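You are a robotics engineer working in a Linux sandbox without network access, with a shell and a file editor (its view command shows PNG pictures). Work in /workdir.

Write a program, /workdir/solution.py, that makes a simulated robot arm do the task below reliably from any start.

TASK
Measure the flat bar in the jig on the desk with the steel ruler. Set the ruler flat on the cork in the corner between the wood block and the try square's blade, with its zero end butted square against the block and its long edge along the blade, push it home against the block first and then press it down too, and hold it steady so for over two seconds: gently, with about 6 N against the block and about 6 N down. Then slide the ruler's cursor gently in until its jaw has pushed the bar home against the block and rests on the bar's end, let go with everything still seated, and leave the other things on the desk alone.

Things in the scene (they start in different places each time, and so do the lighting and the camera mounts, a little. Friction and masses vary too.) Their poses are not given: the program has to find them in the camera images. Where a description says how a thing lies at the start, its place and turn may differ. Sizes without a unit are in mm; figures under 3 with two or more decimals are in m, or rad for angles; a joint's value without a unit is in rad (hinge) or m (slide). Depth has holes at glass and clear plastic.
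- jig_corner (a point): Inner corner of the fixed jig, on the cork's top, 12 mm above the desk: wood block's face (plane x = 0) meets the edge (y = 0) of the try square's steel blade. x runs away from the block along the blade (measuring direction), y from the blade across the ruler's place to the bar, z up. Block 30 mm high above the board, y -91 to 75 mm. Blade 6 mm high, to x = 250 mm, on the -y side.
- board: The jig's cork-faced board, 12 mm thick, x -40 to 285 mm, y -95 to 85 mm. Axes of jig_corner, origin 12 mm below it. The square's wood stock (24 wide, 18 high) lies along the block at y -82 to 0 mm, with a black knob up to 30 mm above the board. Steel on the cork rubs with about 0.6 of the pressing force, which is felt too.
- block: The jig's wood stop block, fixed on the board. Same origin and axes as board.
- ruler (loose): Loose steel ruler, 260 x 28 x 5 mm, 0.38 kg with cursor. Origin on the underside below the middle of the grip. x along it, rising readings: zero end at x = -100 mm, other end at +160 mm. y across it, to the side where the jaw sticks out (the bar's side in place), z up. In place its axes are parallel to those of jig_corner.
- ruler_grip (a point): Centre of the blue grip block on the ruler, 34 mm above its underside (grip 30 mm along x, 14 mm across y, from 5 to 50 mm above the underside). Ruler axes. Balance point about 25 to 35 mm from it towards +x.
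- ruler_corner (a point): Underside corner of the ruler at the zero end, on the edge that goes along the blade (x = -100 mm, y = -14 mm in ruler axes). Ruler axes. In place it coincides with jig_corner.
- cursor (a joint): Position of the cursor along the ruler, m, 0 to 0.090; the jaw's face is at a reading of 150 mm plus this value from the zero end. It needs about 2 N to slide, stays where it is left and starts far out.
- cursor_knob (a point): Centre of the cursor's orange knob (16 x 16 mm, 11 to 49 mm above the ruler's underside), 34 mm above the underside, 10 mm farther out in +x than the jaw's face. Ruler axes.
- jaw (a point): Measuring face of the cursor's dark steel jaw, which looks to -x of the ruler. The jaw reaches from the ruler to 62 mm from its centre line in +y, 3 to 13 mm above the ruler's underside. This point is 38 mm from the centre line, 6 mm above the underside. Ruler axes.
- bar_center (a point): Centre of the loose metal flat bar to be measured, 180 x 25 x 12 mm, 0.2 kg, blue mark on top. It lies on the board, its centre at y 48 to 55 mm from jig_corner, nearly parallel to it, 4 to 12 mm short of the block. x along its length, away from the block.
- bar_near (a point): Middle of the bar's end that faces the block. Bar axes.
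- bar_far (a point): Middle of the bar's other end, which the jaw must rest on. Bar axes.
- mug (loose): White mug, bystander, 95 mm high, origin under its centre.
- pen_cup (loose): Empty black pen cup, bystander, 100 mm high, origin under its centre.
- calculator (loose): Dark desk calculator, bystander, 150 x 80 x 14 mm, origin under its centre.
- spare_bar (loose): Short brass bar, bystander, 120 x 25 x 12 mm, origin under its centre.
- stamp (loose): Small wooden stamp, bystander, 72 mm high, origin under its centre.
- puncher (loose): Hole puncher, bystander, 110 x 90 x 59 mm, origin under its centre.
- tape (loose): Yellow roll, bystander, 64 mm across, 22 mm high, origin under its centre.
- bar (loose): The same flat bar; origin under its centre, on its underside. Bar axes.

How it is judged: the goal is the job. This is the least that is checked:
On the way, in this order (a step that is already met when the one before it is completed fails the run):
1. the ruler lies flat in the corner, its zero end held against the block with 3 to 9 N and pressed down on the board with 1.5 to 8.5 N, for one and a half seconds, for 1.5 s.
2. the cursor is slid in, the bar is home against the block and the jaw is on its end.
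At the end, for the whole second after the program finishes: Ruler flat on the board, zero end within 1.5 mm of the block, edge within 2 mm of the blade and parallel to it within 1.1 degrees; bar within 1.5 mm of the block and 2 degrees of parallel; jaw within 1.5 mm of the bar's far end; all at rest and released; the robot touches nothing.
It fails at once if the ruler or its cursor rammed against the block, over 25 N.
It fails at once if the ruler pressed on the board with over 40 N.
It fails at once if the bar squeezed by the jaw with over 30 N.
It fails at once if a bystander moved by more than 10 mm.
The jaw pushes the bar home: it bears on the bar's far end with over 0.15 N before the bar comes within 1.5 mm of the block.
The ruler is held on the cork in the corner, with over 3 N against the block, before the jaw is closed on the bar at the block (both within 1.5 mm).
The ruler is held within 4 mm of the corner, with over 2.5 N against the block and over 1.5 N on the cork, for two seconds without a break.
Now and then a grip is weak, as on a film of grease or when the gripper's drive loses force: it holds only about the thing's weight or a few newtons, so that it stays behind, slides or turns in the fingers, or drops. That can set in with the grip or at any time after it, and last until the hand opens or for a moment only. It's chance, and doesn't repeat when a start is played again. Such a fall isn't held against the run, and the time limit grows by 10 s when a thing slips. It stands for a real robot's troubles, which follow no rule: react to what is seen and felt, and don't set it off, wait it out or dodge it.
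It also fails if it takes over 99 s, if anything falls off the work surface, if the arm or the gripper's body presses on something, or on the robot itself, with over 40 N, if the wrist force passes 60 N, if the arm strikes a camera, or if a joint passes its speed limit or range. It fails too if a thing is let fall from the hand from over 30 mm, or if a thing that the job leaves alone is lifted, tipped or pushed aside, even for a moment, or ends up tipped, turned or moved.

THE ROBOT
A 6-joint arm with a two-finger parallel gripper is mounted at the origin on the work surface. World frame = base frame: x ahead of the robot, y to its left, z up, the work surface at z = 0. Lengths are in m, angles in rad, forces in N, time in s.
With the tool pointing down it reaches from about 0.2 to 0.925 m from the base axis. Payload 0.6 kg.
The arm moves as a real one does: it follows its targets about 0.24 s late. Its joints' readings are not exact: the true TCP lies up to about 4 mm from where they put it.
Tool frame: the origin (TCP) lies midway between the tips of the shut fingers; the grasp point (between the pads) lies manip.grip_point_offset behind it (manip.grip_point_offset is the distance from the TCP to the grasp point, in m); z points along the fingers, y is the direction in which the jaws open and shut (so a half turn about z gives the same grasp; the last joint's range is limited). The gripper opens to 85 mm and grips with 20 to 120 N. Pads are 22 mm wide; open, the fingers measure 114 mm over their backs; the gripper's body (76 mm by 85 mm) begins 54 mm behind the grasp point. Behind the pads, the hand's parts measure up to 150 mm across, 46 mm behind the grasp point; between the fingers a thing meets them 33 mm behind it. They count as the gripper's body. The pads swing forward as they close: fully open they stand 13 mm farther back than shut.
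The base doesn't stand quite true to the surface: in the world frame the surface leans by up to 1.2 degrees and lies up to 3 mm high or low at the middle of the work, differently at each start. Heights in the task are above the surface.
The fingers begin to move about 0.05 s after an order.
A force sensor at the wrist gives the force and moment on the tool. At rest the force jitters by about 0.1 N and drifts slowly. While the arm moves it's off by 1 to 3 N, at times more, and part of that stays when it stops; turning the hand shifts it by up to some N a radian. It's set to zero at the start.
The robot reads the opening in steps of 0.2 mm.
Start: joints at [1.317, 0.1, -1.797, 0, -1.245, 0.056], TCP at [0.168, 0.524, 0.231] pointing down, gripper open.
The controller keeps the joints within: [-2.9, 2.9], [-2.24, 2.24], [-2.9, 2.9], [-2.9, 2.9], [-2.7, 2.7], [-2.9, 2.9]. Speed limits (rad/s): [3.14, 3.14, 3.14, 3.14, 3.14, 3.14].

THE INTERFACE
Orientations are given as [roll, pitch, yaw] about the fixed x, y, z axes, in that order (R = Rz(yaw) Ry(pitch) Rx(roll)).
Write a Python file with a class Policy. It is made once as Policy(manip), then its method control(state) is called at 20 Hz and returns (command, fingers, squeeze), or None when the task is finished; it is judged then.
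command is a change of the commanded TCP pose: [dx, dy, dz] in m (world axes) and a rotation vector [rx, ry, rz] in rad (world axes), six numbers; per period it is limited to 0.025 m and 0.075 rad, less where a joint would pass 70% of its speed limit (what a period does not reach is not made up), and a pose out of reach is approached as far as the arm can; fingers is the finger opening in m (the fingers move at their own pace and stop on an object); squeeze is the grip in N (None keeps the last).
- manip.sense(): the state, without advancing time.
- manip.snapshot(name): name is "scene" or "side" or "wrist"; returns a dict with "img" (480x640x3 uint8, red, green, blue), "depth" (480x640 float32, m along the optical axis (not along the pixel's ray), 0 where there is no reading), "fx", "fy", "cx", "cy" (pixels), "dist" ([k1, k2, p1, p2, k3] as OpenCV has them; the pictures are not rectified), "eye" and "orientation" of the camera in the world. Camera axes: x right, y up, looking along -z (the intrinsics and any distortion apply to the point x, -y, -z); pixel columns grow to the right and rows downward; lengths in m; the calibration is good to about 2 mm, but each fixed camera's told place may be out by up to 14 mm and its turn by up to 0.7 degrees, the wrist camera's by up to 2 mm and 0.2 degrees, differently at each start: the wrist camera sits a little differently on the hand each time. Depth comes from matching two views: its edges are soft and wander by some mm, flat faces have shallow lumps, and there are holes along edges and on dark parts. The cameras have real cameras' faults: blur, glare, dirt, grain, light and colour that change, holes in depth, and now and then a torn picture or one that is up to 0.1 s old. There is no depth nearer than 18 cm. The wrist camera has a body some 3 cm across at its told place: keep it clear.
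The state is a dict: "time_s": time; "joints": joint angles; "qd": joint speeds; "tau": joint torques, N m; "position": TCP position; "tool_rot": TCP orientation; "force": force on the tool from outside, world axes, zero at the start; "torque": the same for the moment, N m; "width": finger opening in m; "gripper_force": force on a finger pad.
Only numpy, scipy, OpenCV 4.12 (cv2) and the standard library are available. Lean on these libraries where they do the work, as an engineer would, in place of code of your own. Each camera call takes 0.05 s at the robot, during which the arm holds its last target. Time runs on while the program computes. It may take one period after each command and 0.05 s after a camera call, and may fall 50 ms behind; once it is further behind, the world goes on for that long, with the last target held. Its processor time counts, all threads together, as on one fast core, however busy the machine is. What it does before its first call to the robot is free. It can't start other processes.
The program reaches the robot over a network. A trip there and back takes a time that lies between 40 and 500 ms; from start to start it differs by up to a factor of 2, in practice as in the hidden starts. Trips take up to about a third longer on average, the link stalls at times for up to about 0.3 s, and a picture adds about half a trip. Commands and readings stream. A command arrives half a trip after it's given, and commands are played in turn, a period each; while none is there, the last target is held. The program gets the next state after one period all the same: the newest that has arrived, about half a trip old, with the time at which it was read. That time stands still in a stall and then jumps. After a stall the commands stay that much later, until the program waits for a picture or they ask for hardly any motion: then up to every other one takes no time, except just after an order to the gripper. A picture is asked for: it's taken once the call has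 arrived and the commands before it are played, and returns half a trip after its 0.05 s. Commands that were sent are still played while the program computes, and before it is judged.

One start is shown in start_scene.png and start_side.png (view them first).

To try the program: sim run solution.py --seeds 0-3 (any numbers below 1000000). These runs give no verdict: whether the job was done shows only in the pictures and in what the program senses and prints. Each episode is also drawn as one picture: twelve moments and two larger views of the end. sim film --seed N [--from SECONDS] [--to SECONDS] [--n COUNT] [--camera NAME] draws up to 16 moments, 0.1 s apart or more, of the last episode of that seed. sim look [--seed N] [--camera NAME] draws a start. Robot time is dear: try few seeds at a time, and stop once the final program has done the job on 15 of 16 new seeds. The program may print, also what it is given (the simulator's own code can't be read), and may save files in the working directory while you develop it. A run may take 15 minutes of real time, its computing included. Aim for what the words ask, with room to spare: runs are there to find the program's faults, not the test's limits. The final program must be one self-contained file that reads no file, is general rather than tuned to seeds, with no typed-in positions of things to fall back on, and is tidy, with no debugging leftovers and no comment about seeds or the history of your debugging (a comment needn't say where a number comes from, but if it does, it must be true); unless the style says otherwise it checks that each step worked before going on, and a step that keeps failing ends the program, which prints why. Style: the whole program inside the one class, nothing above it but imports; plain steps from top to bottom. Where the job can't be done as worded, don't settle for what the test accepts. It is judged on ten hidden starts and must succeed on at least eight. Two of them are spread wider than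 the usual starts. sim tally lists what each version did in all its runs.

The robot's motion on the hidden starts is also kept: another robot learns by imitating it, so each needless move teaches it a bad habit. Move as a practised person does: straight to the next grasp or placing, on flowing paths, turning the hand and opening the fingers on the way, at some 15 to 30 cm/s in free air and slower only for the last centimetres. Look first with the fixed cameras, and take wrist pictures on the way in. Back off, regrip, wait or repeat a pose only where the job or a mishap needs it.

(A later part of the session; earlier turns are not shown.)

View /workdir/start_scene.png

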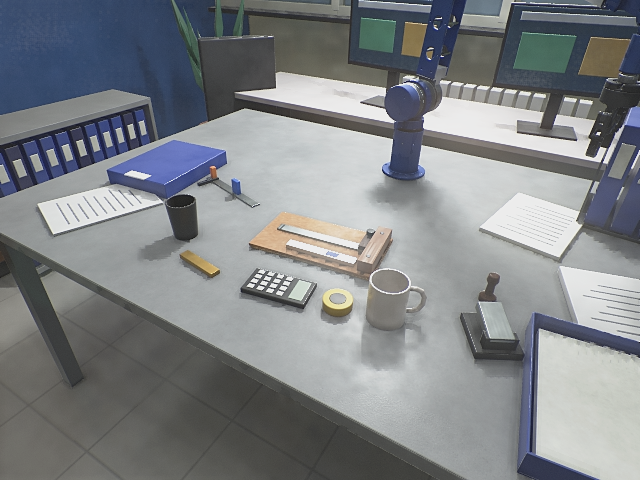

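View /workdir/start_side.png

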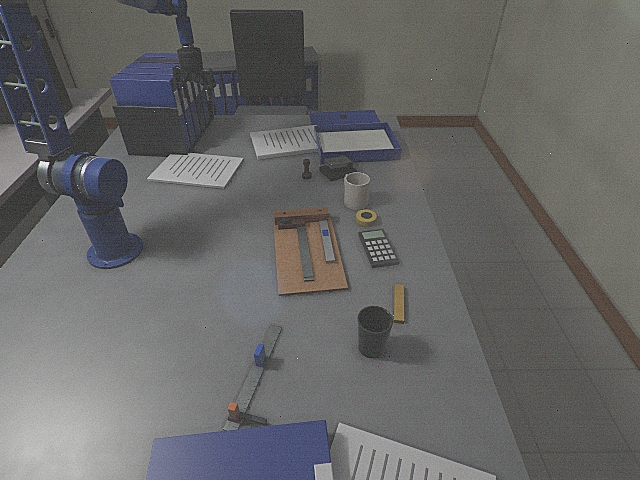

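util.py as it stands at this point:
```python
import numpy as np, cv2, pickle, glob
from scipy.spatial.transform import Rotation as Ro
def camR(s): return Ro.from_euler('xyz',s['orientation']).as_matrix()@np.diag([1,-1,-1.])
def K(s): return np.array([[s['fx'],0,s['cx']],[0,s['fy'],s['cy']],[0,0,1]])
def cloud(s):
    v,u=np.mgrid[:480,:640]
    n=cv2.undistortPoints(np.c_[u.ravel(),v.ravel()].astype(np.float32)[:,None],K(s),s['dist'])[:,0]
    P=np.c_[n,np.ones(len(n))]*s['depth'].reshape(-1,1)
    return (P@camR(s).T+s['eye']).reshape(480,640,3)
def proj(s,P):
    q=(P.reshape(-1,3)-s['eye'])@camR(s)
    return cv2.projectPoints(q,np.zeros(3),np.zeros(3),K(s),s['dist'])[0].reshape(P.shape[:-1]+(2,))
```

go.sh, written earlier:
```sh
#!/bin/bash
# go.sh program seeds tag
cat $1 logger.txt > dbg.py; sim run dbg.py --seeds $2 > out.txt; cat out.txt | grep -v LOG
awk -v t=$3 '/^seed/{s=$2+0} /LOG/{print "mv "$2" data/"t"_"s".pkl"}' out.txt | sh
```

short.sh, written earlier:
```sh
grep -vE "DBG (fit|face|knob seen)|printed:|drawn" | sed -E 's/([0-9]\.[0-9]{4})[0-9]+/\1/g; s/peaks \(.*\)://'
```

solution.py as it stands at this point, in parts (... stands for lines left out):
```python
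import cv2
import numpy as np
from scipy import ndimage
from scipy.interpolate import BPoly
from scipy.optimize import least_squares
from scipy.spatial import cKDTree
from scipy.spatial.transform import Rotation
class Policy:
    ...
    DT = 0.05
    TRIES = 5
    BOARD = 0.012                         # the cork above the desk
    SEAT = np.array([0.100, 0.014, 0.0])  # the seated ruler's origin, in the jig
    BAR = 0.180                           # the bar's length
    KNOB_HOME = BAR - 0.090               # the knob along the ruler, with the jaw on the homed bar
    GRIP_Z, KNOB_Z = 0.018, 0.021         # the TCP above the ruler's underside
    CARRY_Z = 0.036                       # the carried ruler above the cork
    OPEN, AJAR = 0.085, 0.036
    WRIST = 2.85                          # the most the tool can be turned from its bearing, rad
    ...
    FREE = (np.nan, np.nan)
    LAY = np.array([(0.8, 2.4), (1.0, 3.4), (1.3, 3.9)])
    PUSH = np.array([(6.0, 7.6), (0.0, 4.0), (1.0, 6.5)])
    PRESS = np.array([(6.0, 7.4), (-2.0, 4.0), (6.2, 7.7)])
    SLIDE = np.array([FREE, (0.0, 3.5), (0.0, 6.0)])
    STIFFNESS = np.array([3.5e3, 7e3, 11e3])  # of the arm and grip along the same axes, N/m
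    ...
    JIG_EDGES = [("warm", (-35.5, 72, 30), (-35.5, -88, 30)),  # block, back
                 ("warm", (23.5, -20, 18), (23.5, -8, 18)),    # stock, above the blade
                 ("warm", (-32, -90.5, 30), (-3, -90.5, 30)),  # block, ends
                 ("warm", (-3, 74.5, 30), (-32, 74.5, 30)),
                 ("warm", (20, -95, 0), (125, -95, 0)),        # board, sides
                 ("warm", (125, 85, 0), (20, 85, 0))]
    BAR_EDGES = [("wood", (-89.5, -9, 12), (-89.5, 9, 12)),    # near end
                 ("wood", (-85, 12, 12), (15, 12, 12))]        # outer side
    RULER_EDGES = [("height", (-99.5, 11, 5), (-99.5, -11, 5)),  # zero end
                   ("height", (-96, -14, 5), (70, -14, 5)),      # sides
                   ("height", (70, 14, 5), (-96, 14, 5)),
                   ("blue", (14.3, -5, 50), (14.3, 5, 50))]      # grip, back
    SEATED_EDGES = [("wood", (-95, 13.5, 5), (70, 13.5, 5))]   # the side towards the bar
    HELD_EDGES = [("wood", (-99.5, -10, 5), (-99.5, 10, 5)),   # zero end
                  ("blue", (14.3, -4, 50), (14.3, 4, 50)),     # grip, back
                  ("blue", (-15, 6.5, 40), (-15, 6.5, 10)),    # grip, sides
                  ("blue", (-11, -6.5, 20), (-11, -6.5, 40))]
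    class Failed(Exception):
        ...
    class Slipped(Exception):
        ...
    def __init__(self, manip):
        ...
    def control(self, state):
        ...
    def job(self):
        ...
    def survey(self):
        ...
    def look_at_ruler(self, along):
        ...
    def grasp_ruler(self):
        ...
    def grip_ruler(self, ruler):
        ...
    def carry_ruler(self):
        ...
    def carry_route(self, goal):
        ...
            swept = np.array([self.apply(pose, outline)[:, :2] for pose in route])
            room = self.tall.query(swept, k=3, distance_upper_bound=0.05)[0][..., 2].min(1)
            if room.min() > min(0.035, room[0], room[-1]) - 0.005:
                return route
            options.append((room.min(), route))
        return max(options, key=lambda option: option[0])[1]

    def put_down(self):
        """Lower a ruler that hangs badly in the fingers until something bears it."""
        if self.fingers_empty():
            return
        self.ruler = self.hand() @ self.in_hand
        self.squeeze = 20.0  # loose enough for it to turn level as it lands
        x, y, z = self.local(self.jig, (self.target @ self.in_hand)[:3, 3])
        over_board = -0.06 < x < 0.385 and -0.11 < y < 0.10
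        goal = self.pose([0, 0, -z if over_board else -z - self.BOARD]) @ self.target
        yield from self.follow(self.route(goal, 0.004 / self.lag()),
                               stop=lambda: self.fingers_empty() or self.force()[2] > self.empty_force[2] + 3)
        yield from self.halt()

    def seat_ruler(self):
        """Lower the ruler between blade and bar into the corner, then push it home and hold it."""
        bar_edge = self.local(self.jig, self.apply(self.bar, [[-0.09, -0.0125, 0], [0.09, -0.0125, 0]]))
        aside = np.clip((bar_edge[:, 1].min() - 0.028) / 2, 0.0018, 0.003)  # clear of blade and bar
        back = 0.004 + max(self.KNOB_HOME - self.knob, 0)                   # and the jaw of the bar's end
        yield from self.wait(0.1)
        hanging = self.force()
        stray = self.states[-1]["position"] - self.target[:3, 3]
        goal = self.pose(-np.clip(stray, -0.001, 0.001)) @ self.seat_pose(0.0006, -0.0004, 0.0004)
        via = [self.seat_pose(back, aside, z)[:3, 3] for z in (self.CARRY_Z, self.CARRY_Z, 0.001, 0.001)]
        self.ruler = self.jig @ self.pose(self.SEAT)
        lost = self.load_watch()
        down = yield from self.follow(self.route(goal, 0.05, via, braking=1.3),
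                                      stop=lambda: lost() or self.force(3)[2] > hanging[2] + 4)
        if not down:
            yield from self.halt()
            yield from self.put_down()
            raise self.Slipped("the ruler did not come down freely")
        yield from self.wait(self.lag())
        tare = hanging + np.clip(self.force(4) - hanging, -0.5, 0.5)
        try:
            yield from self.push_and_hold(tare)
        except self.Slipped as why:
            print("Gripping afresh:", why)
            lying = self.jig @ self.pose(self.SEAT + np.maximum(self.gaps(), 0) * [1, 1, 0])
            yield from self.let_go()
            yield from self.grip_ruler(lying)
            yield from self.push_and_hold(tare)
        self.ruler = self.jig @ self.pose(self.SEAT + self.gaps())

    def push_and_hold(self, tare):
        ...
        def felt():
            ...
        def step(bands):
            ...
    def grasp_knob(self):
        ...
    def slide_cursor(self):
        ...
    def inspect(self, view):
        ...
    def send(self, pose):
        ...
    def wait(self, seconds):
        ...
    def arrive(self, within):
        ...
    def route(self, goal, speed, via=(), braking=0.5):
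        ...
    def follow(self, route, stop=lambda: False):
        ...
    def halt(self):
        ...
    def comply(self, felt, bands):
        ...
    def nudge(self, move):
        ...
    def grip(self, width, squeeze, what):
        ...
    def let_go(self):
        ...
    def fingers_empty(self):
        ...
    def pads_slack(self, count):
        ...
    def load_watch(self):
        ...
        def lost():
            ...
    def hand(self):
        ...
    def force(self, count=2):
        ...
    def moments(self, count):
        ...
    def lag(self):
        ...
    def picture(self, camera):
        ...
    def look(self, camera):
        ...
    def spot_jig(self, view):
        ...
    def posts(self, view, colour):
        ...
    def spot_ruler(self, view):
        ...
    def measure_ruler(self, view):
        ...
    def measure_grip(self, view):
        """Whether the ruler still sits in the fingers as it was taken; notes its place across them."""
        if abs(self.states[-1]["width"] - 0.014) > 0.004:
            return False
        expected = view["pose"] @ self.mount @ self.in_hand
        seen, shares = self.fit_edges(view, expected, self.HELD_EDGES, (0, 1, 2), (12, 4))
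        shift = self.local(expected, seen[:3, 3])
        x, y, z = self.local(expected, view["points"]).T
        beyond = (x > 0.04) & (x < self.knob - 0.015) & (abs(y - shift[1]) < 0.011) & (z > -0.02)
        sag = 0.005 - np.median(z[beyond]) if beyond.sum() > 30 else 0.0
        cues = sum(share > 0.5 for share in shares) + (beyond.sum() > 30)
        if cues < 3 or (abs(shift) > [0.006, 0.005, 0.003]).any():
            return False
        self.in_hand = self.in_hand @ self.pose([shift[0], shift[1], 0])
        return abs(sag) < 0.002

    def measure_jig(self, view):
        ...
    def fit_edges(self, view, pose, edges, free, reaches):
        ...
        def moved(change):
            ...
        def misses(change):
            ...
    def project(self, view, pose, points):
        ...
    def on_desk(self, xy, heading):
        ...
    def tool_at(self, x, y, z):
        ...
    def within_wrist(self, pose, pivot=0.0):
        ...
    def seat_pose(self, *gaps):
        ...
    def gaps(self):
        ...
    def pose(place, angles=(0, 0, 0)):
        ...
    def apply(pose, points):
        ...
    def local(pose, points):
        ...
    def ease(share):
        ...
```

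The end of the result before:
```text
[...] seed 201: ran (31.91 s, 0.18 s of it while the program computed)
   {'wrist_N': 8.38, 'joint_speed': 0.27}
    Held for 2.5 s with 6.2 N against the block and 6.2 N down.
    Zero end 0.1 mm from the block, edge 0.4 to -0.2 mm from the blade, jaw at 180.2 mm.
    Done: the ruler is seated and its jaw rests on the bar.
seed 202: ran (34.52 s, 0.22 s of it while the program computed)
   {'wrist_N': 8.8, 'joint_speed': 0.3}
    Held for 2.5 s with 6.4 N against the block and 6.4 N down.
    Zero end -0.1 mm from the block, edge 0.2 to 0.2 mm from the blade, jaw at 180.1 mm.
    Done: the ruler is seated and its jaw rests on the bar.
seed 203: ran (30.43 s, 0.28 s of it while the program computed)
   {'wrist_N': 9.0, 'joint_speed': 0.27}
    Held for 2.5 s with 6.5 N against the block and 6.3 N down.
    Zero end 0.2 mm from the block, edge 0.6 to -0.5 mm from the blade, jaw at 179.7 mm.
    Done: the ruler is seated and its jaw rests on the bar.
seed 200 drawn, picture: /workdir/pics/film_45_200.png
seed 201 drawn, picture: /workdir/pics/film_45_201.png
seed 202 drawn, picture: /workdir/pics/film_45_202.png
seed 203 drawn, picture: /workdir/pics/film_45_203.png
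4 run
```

```bash
cd /workdir; f=$(sim film --seed 200 --from 6 --to 22 --n 16 --camera wrist | awk '{print $2}'); cp $f m.png
```

View /workdir/m.png

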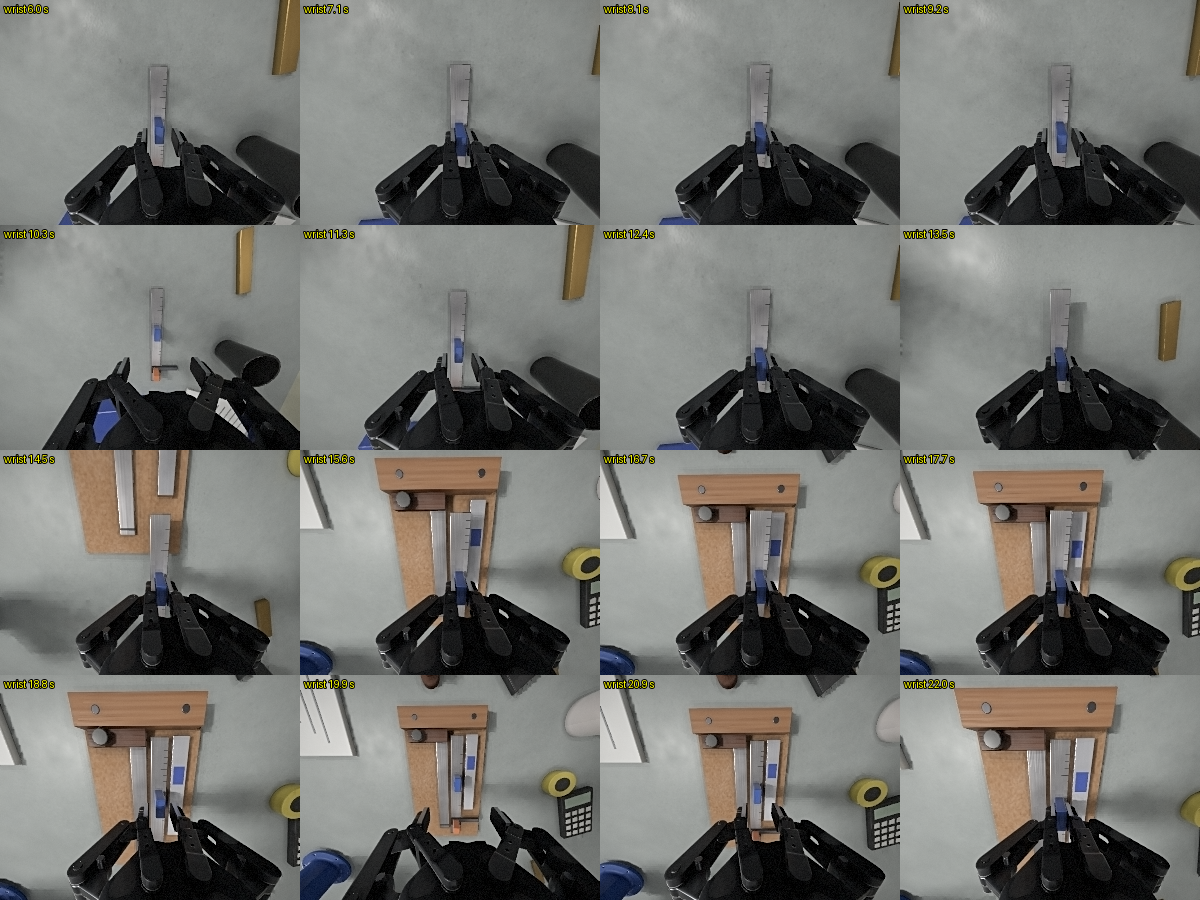

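```bash
cd /workdir; sed 's/^    def seat_ruler(self):/    def seat_ruler(self):\n        raise self.Failed("probe")/; s/^    def put_down(self):/    def put_down(self):\n        raise self.Failed("putdown")/' solution_dbg.py > p2.py; ./go.sh p2.py 200 j; python3 -c "
from util import *
d=pickle.load(open('data/j_200.pkl','rb'));p=d['pics'];J=d['vars']['jig'];print((p[-1]['state']['position']-J[:3,3])@J[:3,:3], p[-1]['target'][:3,0]@J[:3,1])
cv2.imwrite('m.png',np.hstack([cv2.resize(p[0]['img'][120:480,170:470,::-1],None,fx=3,fy=3),cv2.resize(p[-1]['img'][20:380,160:460,::-1],None,fx=3,fy=3)]))"
```

View /workdir/m.png

```text
seed 200: ran (11.94 s, 0.18 s of it while the program computed)
  peaks (forces smoothed over 0.04 s; joint_speed as a share of its limit): {'wrist_N': 5.24, 'joint_speed': 0.28}
  printed:
    DBG face 0.00033276007791495306 -0.0005294896922197721 0.00039081201682871636 1730
    DBG fit [(0.32, 0.32, 1.0), (0.04, 0.31, 1.0), (-0.03, 0.31, 1.0), (0.19, 0.09, 1.0)]
    DBG knob seen 0.11598226963121774 0.11704840093875035 108
    DBG bow 0 inf
    DBG fit [(-0.02, 0.07, 1.0), (0.52, 0.03, 1.0), (0.02, 0.07, 1.0), (-0.02, 0.08, 1.0), (-0.27, 0.08, 1.0), (-0.21, 0.08, 1.0)]
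    DBG fit [(-0.08, 0.19, 1.0), (-0.04, 0.22, 1.0)]
    DBG fit [(-0.04, 0.13, 1.0), (-0.0, 0.05, 1.0), (-0.28, 0.04, 1.0), (-0.21, 0.06, 1.0)]
    DBG grip [ 0.81 -0.8   0.18] -0.03855477147093455 223
    Stopped: probe
seed 200 drawn, picture: /workdir/pics/film_46_200.png
1 run
[0.11478916 0.01973917 0.05976811] 0.012363468837680388
```

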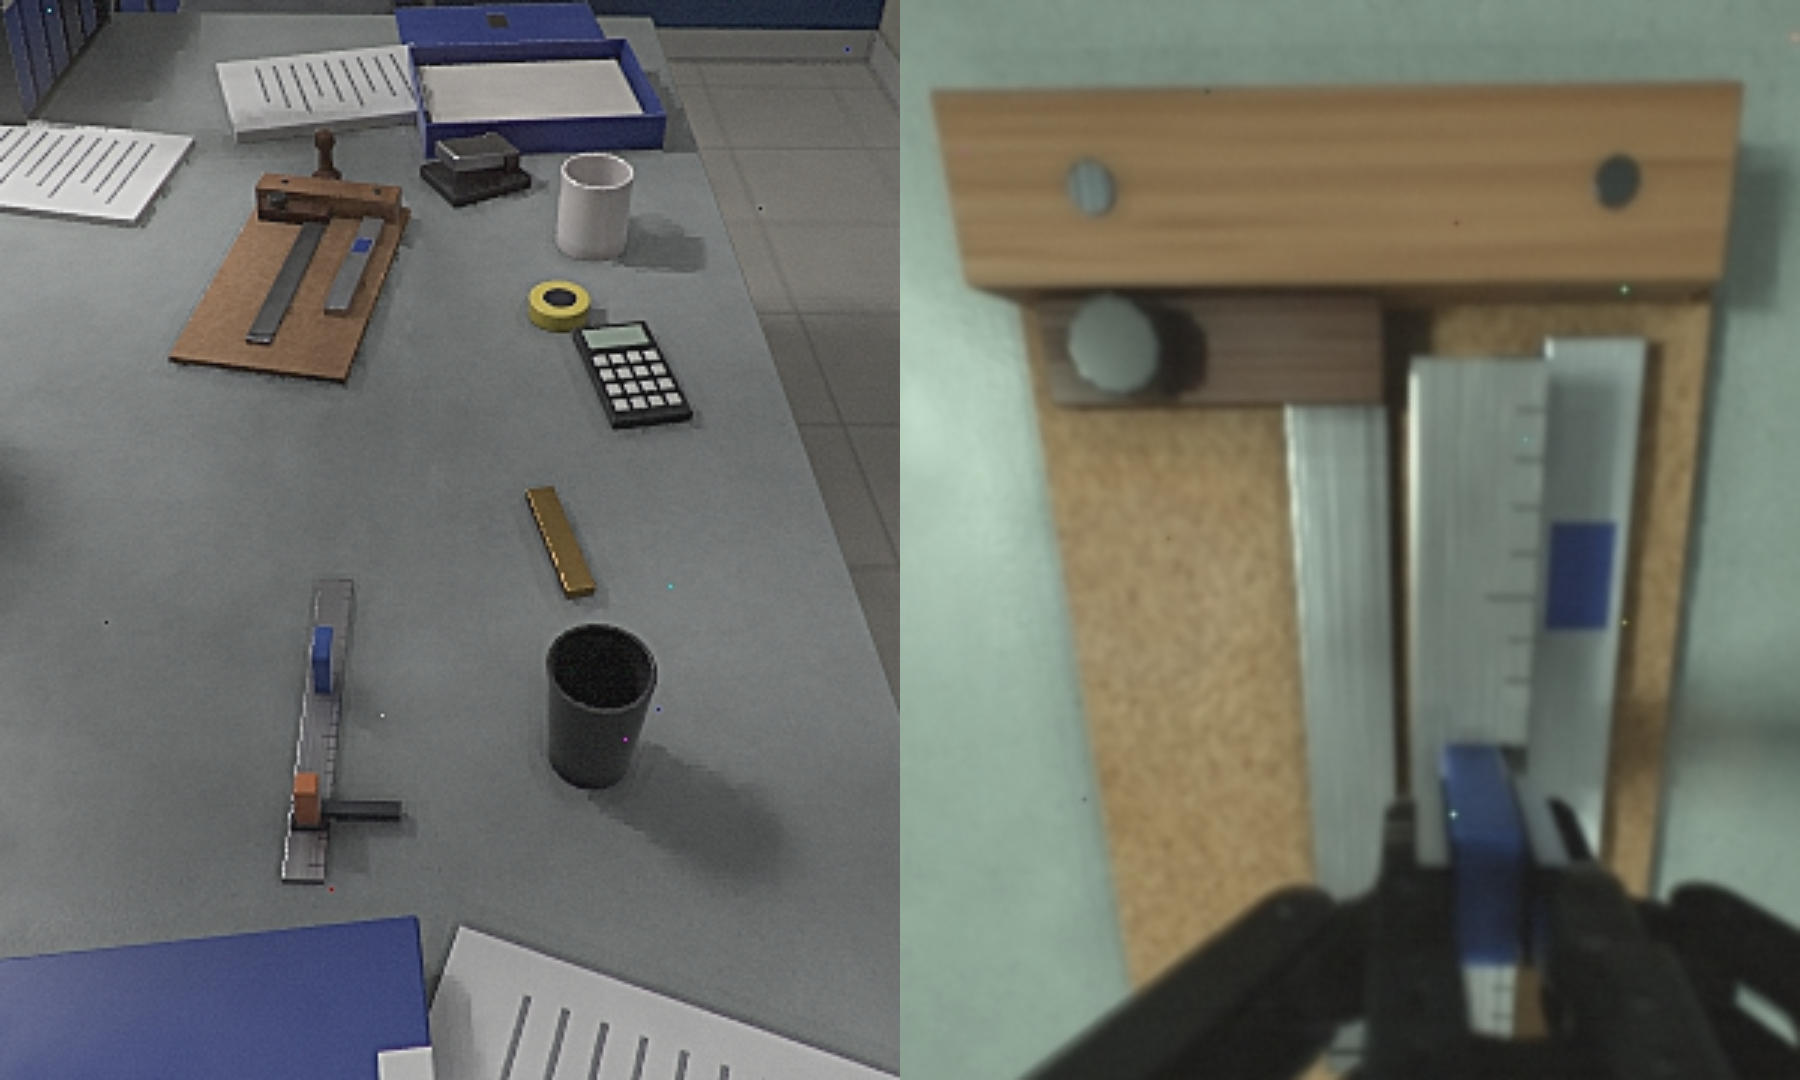

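```bash
cd /workdir; sim run solution.py --seeds 204-209 | tee -a final.txt | sed 's/peaks (.*)://' | grep -v printed
```

```text
seed 204: ran (27.27 s, 0.31 s of it while the program computed)
   {'wrist_N': 9.76, 'joint_speed': 0.24}
    Held for 2.5 s with 6.6 N against the block and 6.5 N down.
    Zero end 0.0 mm from the block, edge 0.3 to -0.0 mm from the blade, jaw at 179.8 mm.
    Done: the ruler is seated and its jaw rests on the bar.
seed 205: ran (40.62 s, 0.36 s of it while the program computed)
   {'wrist_N': 9.87, 'joint_speed': 0.31}
    Taking hold again: the ruler moved in the fingers on the way
    Held for 2.5 s with 7.0 N against the block and 6.3 N down.
    Zero end 0.5 mm from the block, edge 0.9 to -0.1 mm from the blade, jaw at 181.2 mm.
    Done: the ruler is seated and its jaw rests on the bar.
seed 206: ran (29.51 s, 0.26 s of it while the program computed)
   {'wrist_N': 9.0, 'joint_speed': 0.45}
    Held for 2.5 s with 6.7 N against the block and 6.4 N down.
    Zero end 0.2 mm from the block, edge 0.5 to -0.5 mm from the blade, jaw at 180.6 mm.
    Done: the ruler is seated and its jaw rests on the bar.
seed 207: ran (29.07 s, 0.23 s of it while the program computed)
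   {'wrist_N': 8.82, 'joint_speed': 0.34}
    Held for 2.5 s with 6.4 N against the block and 6.5 N down.
    Zero end 0.9 mm from the block, edge 0.3 to 0.2 mm from the blade, jaw at 180.3 mm.
    Done: the ruler is seated and its jaw rests on the bar.
seed 208: ran (28.84 s, 0.28 s of it while the program computed)
   {'wrist_N': 8.65, 'joint_speed': 0.43}
    Held for 2.5 s with 6.3 N against the block and 6.4 N down.
    Zero end 0.4 mm from the block, edge 0.7 to -0.0 mm from the blade, jaw at 180.6 mm.
    Done: the ruler is seated and its jaw rests on the bar.
seed 209: ran (29.82 s, 0.2 s of it while the program computed)
   {'wrist_N': 9.5, 'joint_speed': 0.33}
    Held for 2.5 s with 6.4 N against the block and 6.3 N down.
    Zero end 0.2 mm from the block, edge 0.6 to -0.2 mm from the blade, jaw at 180.2 mm.
    Done: the ruler is seated and its jaw rests on the bar.
seed 204 drawn, picture: /workdir/pics/film_52_204.png
seed 205 drawn, picture: /workdir/pics/film_52_205.png
seed 206 drawn, picture: /workdir/pics/film_52_206.png
seed 207 drawn, picture: /workdir/pics/film_52_207.png
seed 208 drawn, picture: /workdir/pics/film_52_208.png
seed 209 drawn, picture: /workdir/pics/film_52_209.png
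6 run
```

View /workdir/pics/film_52_205.png

```bash
cd /workdir; f=$(sim film --seed 205 --from 6.5 --to 14 --n 16 --camera wrist | awk '{print $2}'); cp $f m.png
```

View /workdir/m.png

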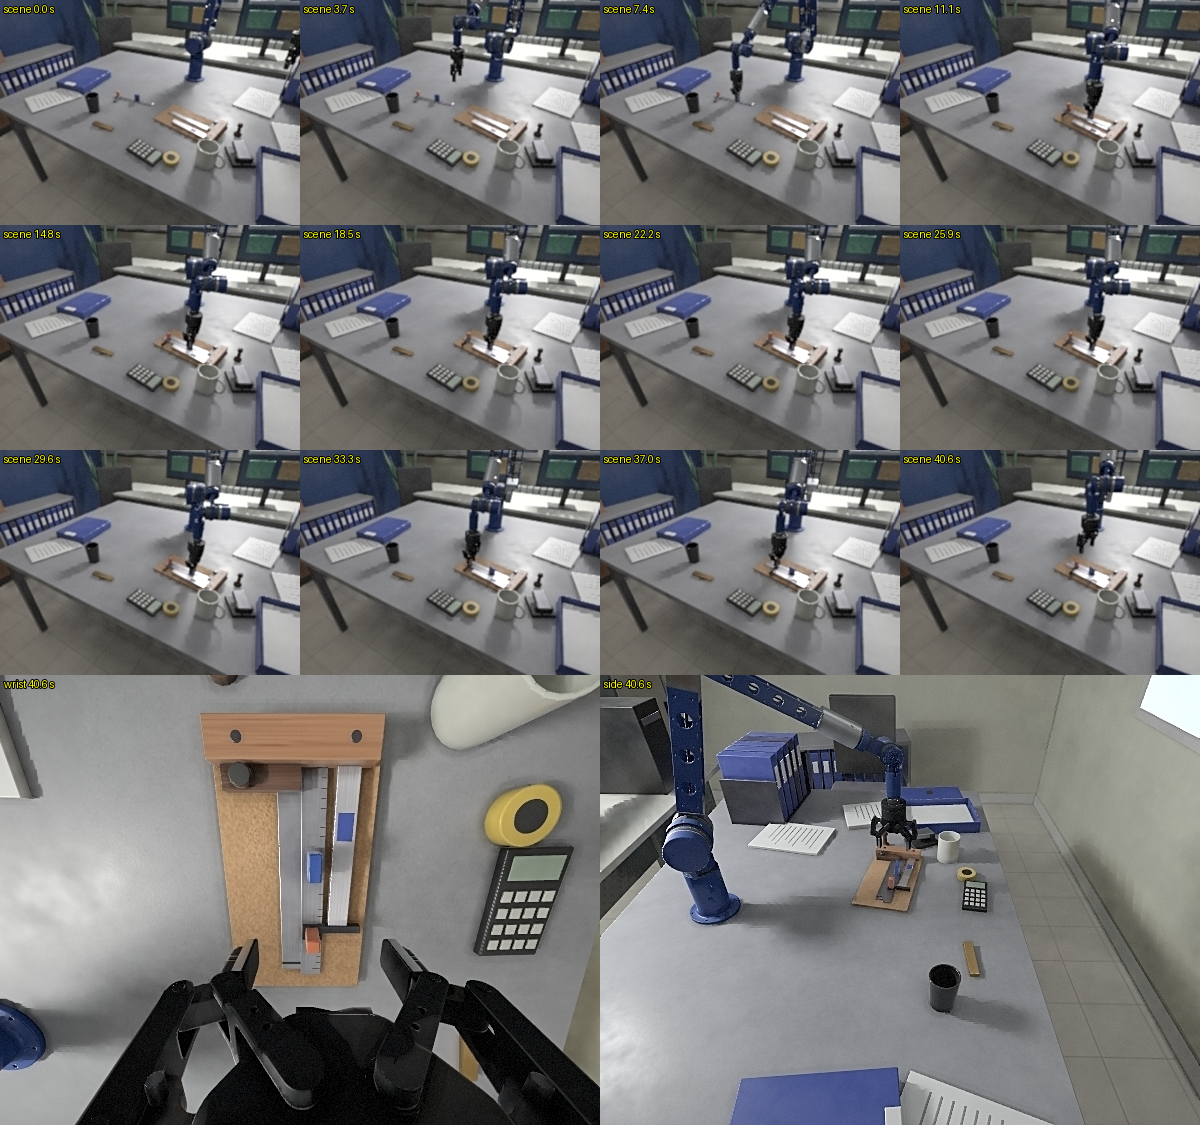

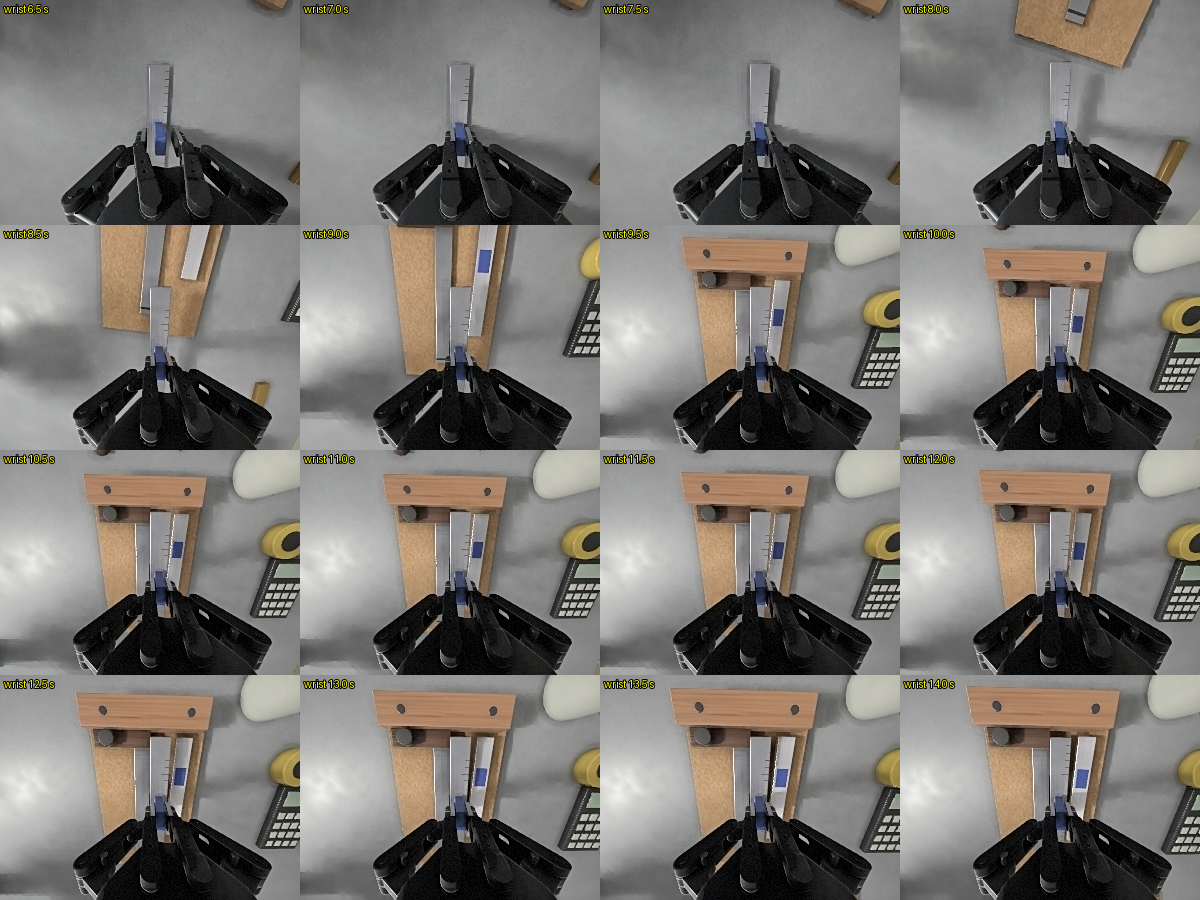

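```bash
cd /workdir; ./go.sh p2.py 205 j; python3 -c "
from util import *
d=pickle.load(open('data/j_205.pkl','rb'));p=d['pics'];J=d['vars']['jig'];print((p[-1]['state']['position']-J[:3,3])@J[:3,:3], p[-1]['target'][:3,0]@J[:3,1])
cv2.imwrite('m.png',cv2.resize(p[-1]['img'][20:380,160:460,::-1],None,fx=3,fy=3))"
```

View /workdir/m.png

```text
seed 205: ran (11.37 s, 0.22 s of it while the program computed)
  peaks (forces smoothed over 0.04 s; joint_speed as a share of its limit): {'wrist_N': 5.28, 'joint_speed': 0.31}
  printed:
    DBG face 9.265163363768584e-05 -0.002926008113470941 0.0004970319806124509 1964
    DBG fit [(0.24, 0.29, 1.0), (-0.0, 0.32, 1.0), (0.0, 0.31, 1.0), (0.26, 0.11, 1.0)]
    DBG knob seen 0.1278107932364011 0.1295391703056406 110
    DBG bow 0 inf
    DBG fit [(0.01, 0.11, 1.0), (0.76, 0.04, 1.0), (0.23, 0.1, 1.0), (1.02, 0.1, 1.0), (0.01, 0.11, 1.0), (-0.02, 0.08, 1.0)]
    DBG fit [(-0.05, 0.14, 1.0), (-0.04, 0.23, 1.0)]
    DBG fit [(-0.18, 0.2, 1.0), (0.07, 0.09, 1.0), (-0.51, 0.05, 1.0), (-0.51, 0.05, 1.0)]
    DBG grip [ 0.19 -0.89  0.56] -0.16680766728197852 262
    Stopped: probe
seed 205 drawn, picture: /workdir/pics/film_53_205.png
1 run
[0.1117439  0.01581207 0.05804457] -0.018273051456346532
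```

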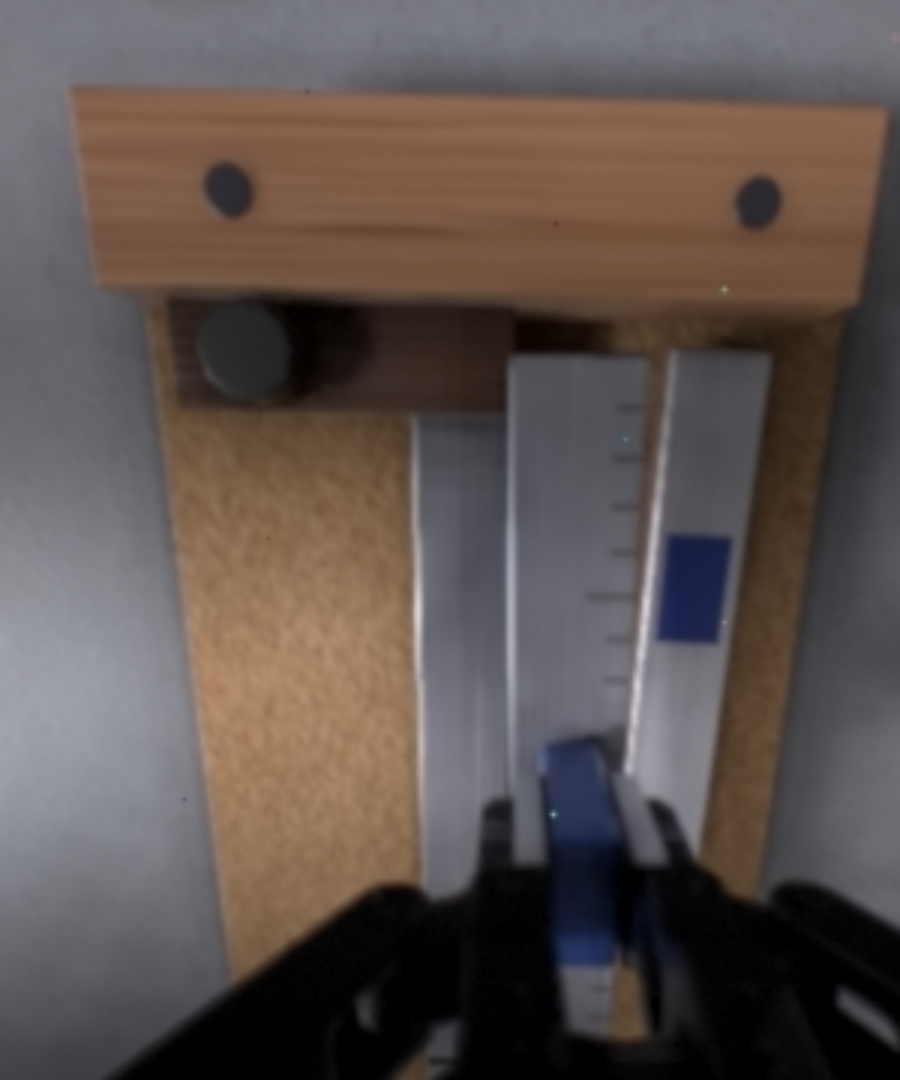

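```bash
cd /workdir; sed 's/^        cues = sum/        print("DBG grip", shift*1e3, sag*1e3, beyond.sum(), shares)\n&/' solution.py > p3.py; ./go.sh p3.py 205 k | sh short.sh
```

```text
seed 205: ran (30.07 s, 0.27 s of it while the program computed)
   {'wrist_N': 9.53, 'joint_speed': 0.31}
    DBG grip [ 0.15 -0.94  0.53] -0.1308 263 [np.float64(1.0), np.float64(1.0), np.float64(1.0), np.float64(1.0)]
    Held for 2.5 s with 6.7 N against the block and 6.3 N down.
    Zero end 0.5 mm from the block, edge 0.9 to 0.1 mm from the blade, jaw at 180.9 mm.
    Done: the ruler is seated and its jaw rests on the bar.
1 run
```

```bash
cd /workdir; sim run solution.py --seeds 210-215 | tee -a final.txt | sed 's/peaks (.*)://' | grep -vE "printed|drawn"; python3 -c "
import cv2,numpy as np
F=[l.split()[-1] for l in open('final.txt') if 'drawn' in l]
I=[cv2.resize(cv2.imread(f)[745:985,265:385],None,fx=2,fy=2,interpolation=cv2.INTER_CUBIC) for f in F]
cv2.imwrite('m.png',np.vstack([np.hstack(I[:8]),np.hstack(I[8:])]))
D=[cv2.absdiff(a[:225,:300],a[450:675,900:1200])*2 for a in map(cv2.imread,F)]
cv2.imwrite('m2.png',cv2.resize(np.vstack([np.hstack(D[i:i+4]) for i in range(0,16,4)]),None,fx=1.5,fy=1.5))"; sim tally | tail -8; grep -nE "DBG|seed|open\(" solution.py
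```

View /workdir/m.png

View /workdir/m2.png

```text
seed 210: ran (31.18 s, 0.26 s of it while the program computed)
   {'wrist_N': 8.4, 'joint_speed': 0.27}
    Held for 2.5 s with 6.5 N against the block and 6.2 N down.
    Zero end 0.1 mm from the block, edge 0.8 to -0.8 mm from the blade, jaw at 180.8 mm.
    Done: the ruler is seated and its jaw rests on the bar.
seed 211: ran (28.53 s, 0.28 s of it while the program computed)
   {'wrist_N': 9.35, 'joint_speed': 0.37}
    Held for 2.5 s with 6.3 N against the block and 6.4 N down.
    Zero end 0.1 mm from the block, edge 0.4 to 0.1 mm from the blade, jaw at 180.5 mm.
    Done: the ruler is seated and its jaw rests on the bar.
seed 212: ran (31.4 s, 0.31 s of it while the program computed)
   {'wrist_N': 8.63, 'joint_speed': 0.43}
    Held for 2.5 s with 6.1 N against the block and 6.8 N down.
    Zero end -0.5 mm from the block, edge 0.8 to -1.0 mm from the blade, jaw at 179.8 mm.
    Done: the ruler is seated and its jaw rests on the bar.
seed 213: ran (32.15 s, 0.24 s of it while the program computed)
   {'wrist_N': 8.69, 'joint_speed': 0.26}
    Held for 2.5 s with 6.6 N against the block and 6.5 N down.
    Zero end 0.1 mm from the block, edge 0.7 to -0.3 mm from the blade, jaw at 179.9 mm.
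    Done: the ruler is seated and its jaw rests on the bar.
seed 214: ran (28.75 s, 0.27 s of it while the program computed)
   {'wrist_N': 9.56, 'joint_speed': 0.33}
    Held for 2.5 s with 6.5 N against the block and 6.6 N down.
    Zero end 1.2 mm from the block, edge 0.8 to -0.5 mm from the blade, jaw at 181.2 mm.
    Done: the ruler is seated and its jaw rests on the bar.
seed 215: ran (28.87 s, 0.27 s of it while the program computed)
   {'wrist_N': 9.29, 'joint_speed': 0.31}
    Held for 2.5 s with 6.6 N against the block and 6.7 N down.
    Zero end 0.2 mm from the block, edge 0.3 to -1.1 mm from the blade, jaw at 180.5 mm.
    Done: the ruler is seated and its jaw rests on the bar.
6 run
version 9, dbg.py: 2 runs, on seeds 8,11; peak wrist force 9 N, highest fall 0 mm, largest shift of a thing to be left alone 0 mm
version 10, dbg.py: 4 runs, on seeds 8-9,11-12; peak wrist force 10 N, highest fall 0 mm, largest shift of a thing to be left alone 0 mm
version 11, dbg.py: 4 runs, on seeds 113,115,121,127; peak wrist force 11 N, highest fall 0 mm, largest shift of a thing to be left alone 0 mm
version 12, dbg.py: 1 runs, on seeds 20; peak wrist force 7 N, highest fall 19 mm, largest shift of a thing to be left alone 0 mm
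version 13, dbg.py: 1 runs, on seeds 21; peak wrist force 17 N, highest fall 19 mm, largest shift of a thing to be left alone 0 mm
version 14, solution.py as it stands: 16 runs, on seeds 200-215; peak wrist force 10 N, highest fall 10 mm, largest shift of a thing to be left alone 0 mm
version 15, dbg.py: 2 runs, on seeds 200,205; peak wrist force 5 N, highest fall 0 mm, largest shift of a thing to be left alone 0 mm
version 16, dbg.py: 1 runs, on seeds 205; peak wrist force 10 N, highest fall 0 mm, largest shift of a thing to be left alone 0 mm
```

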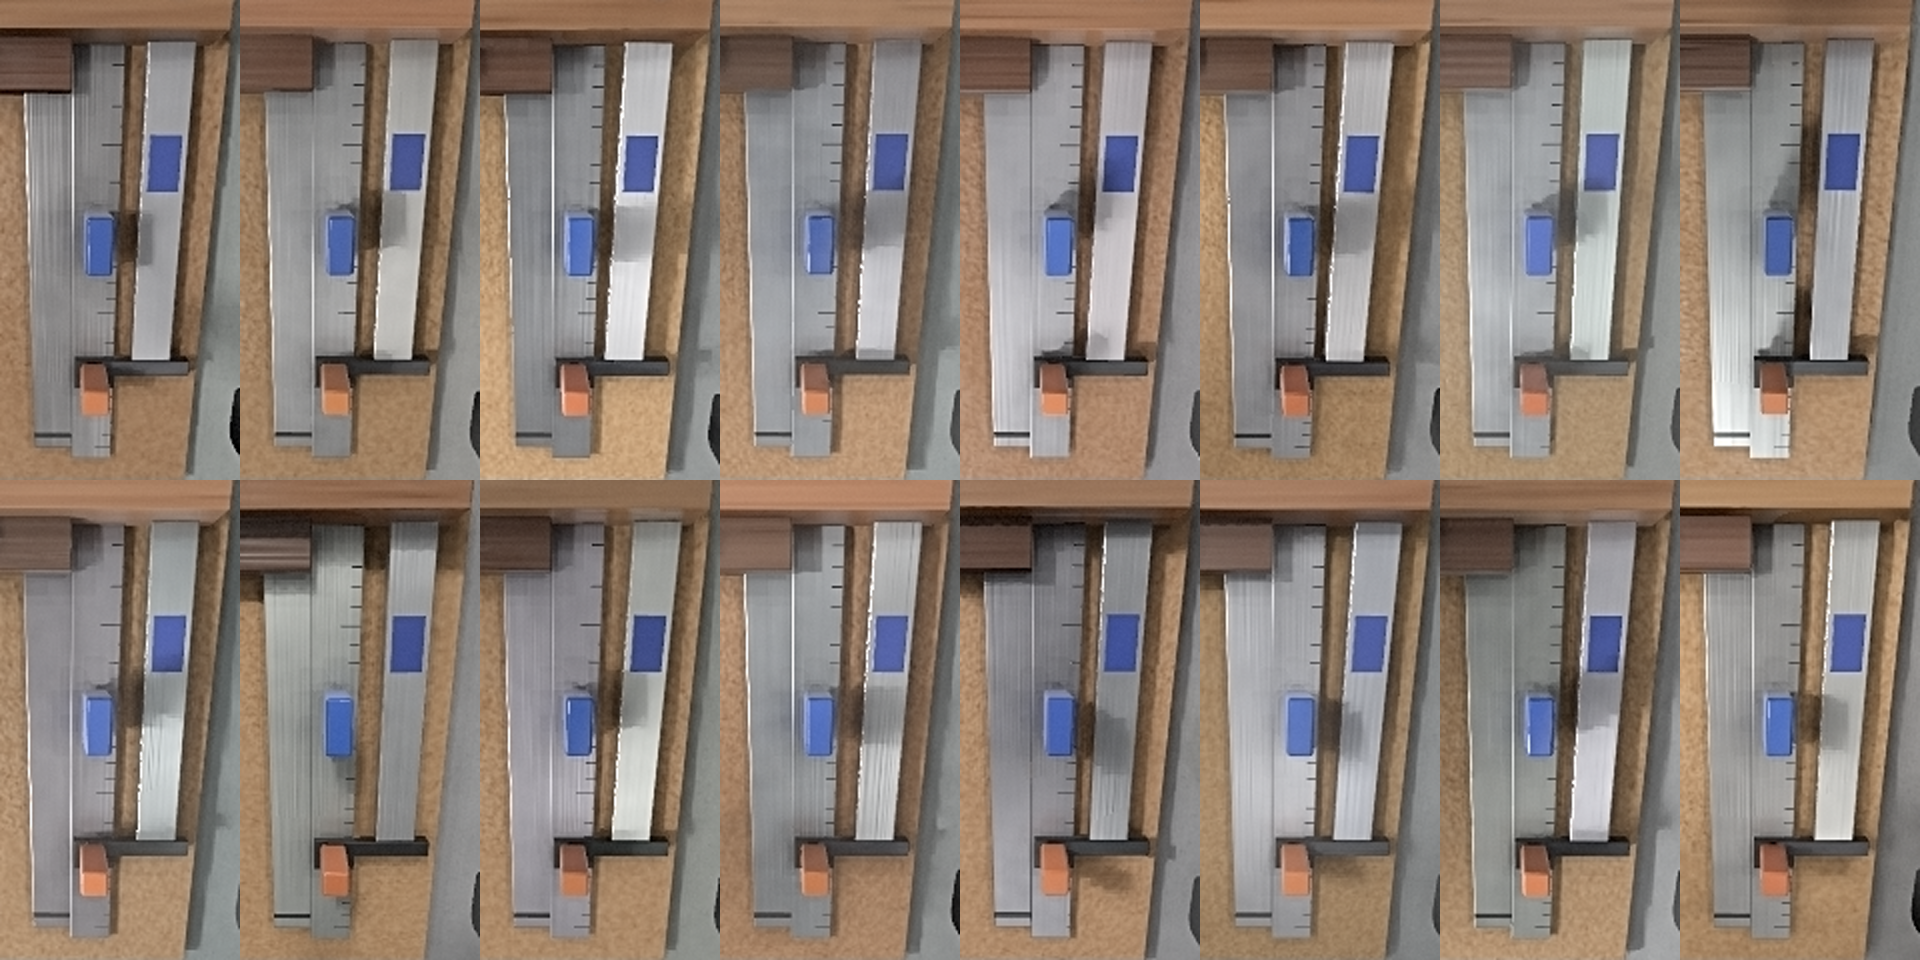

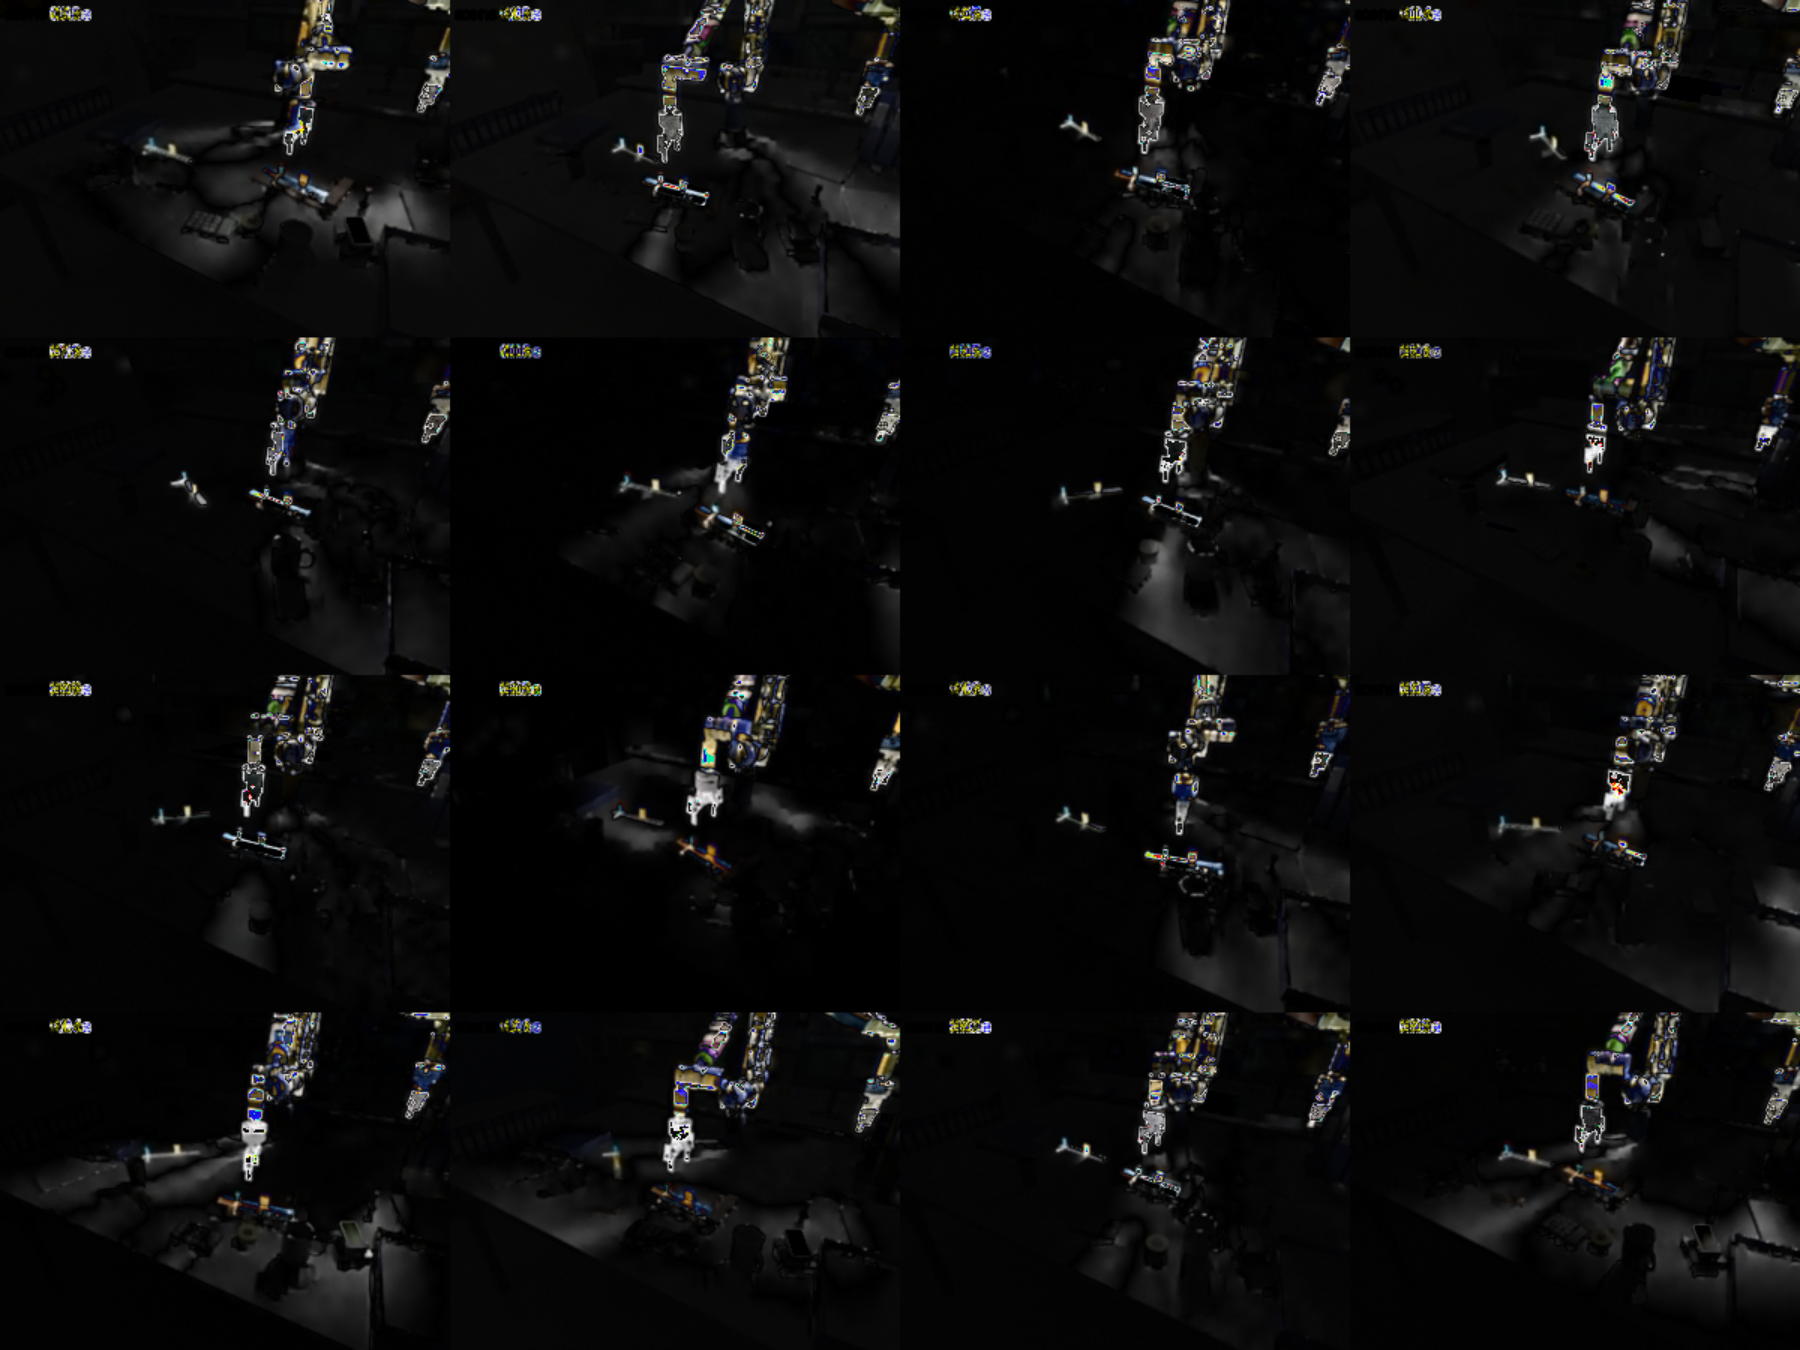

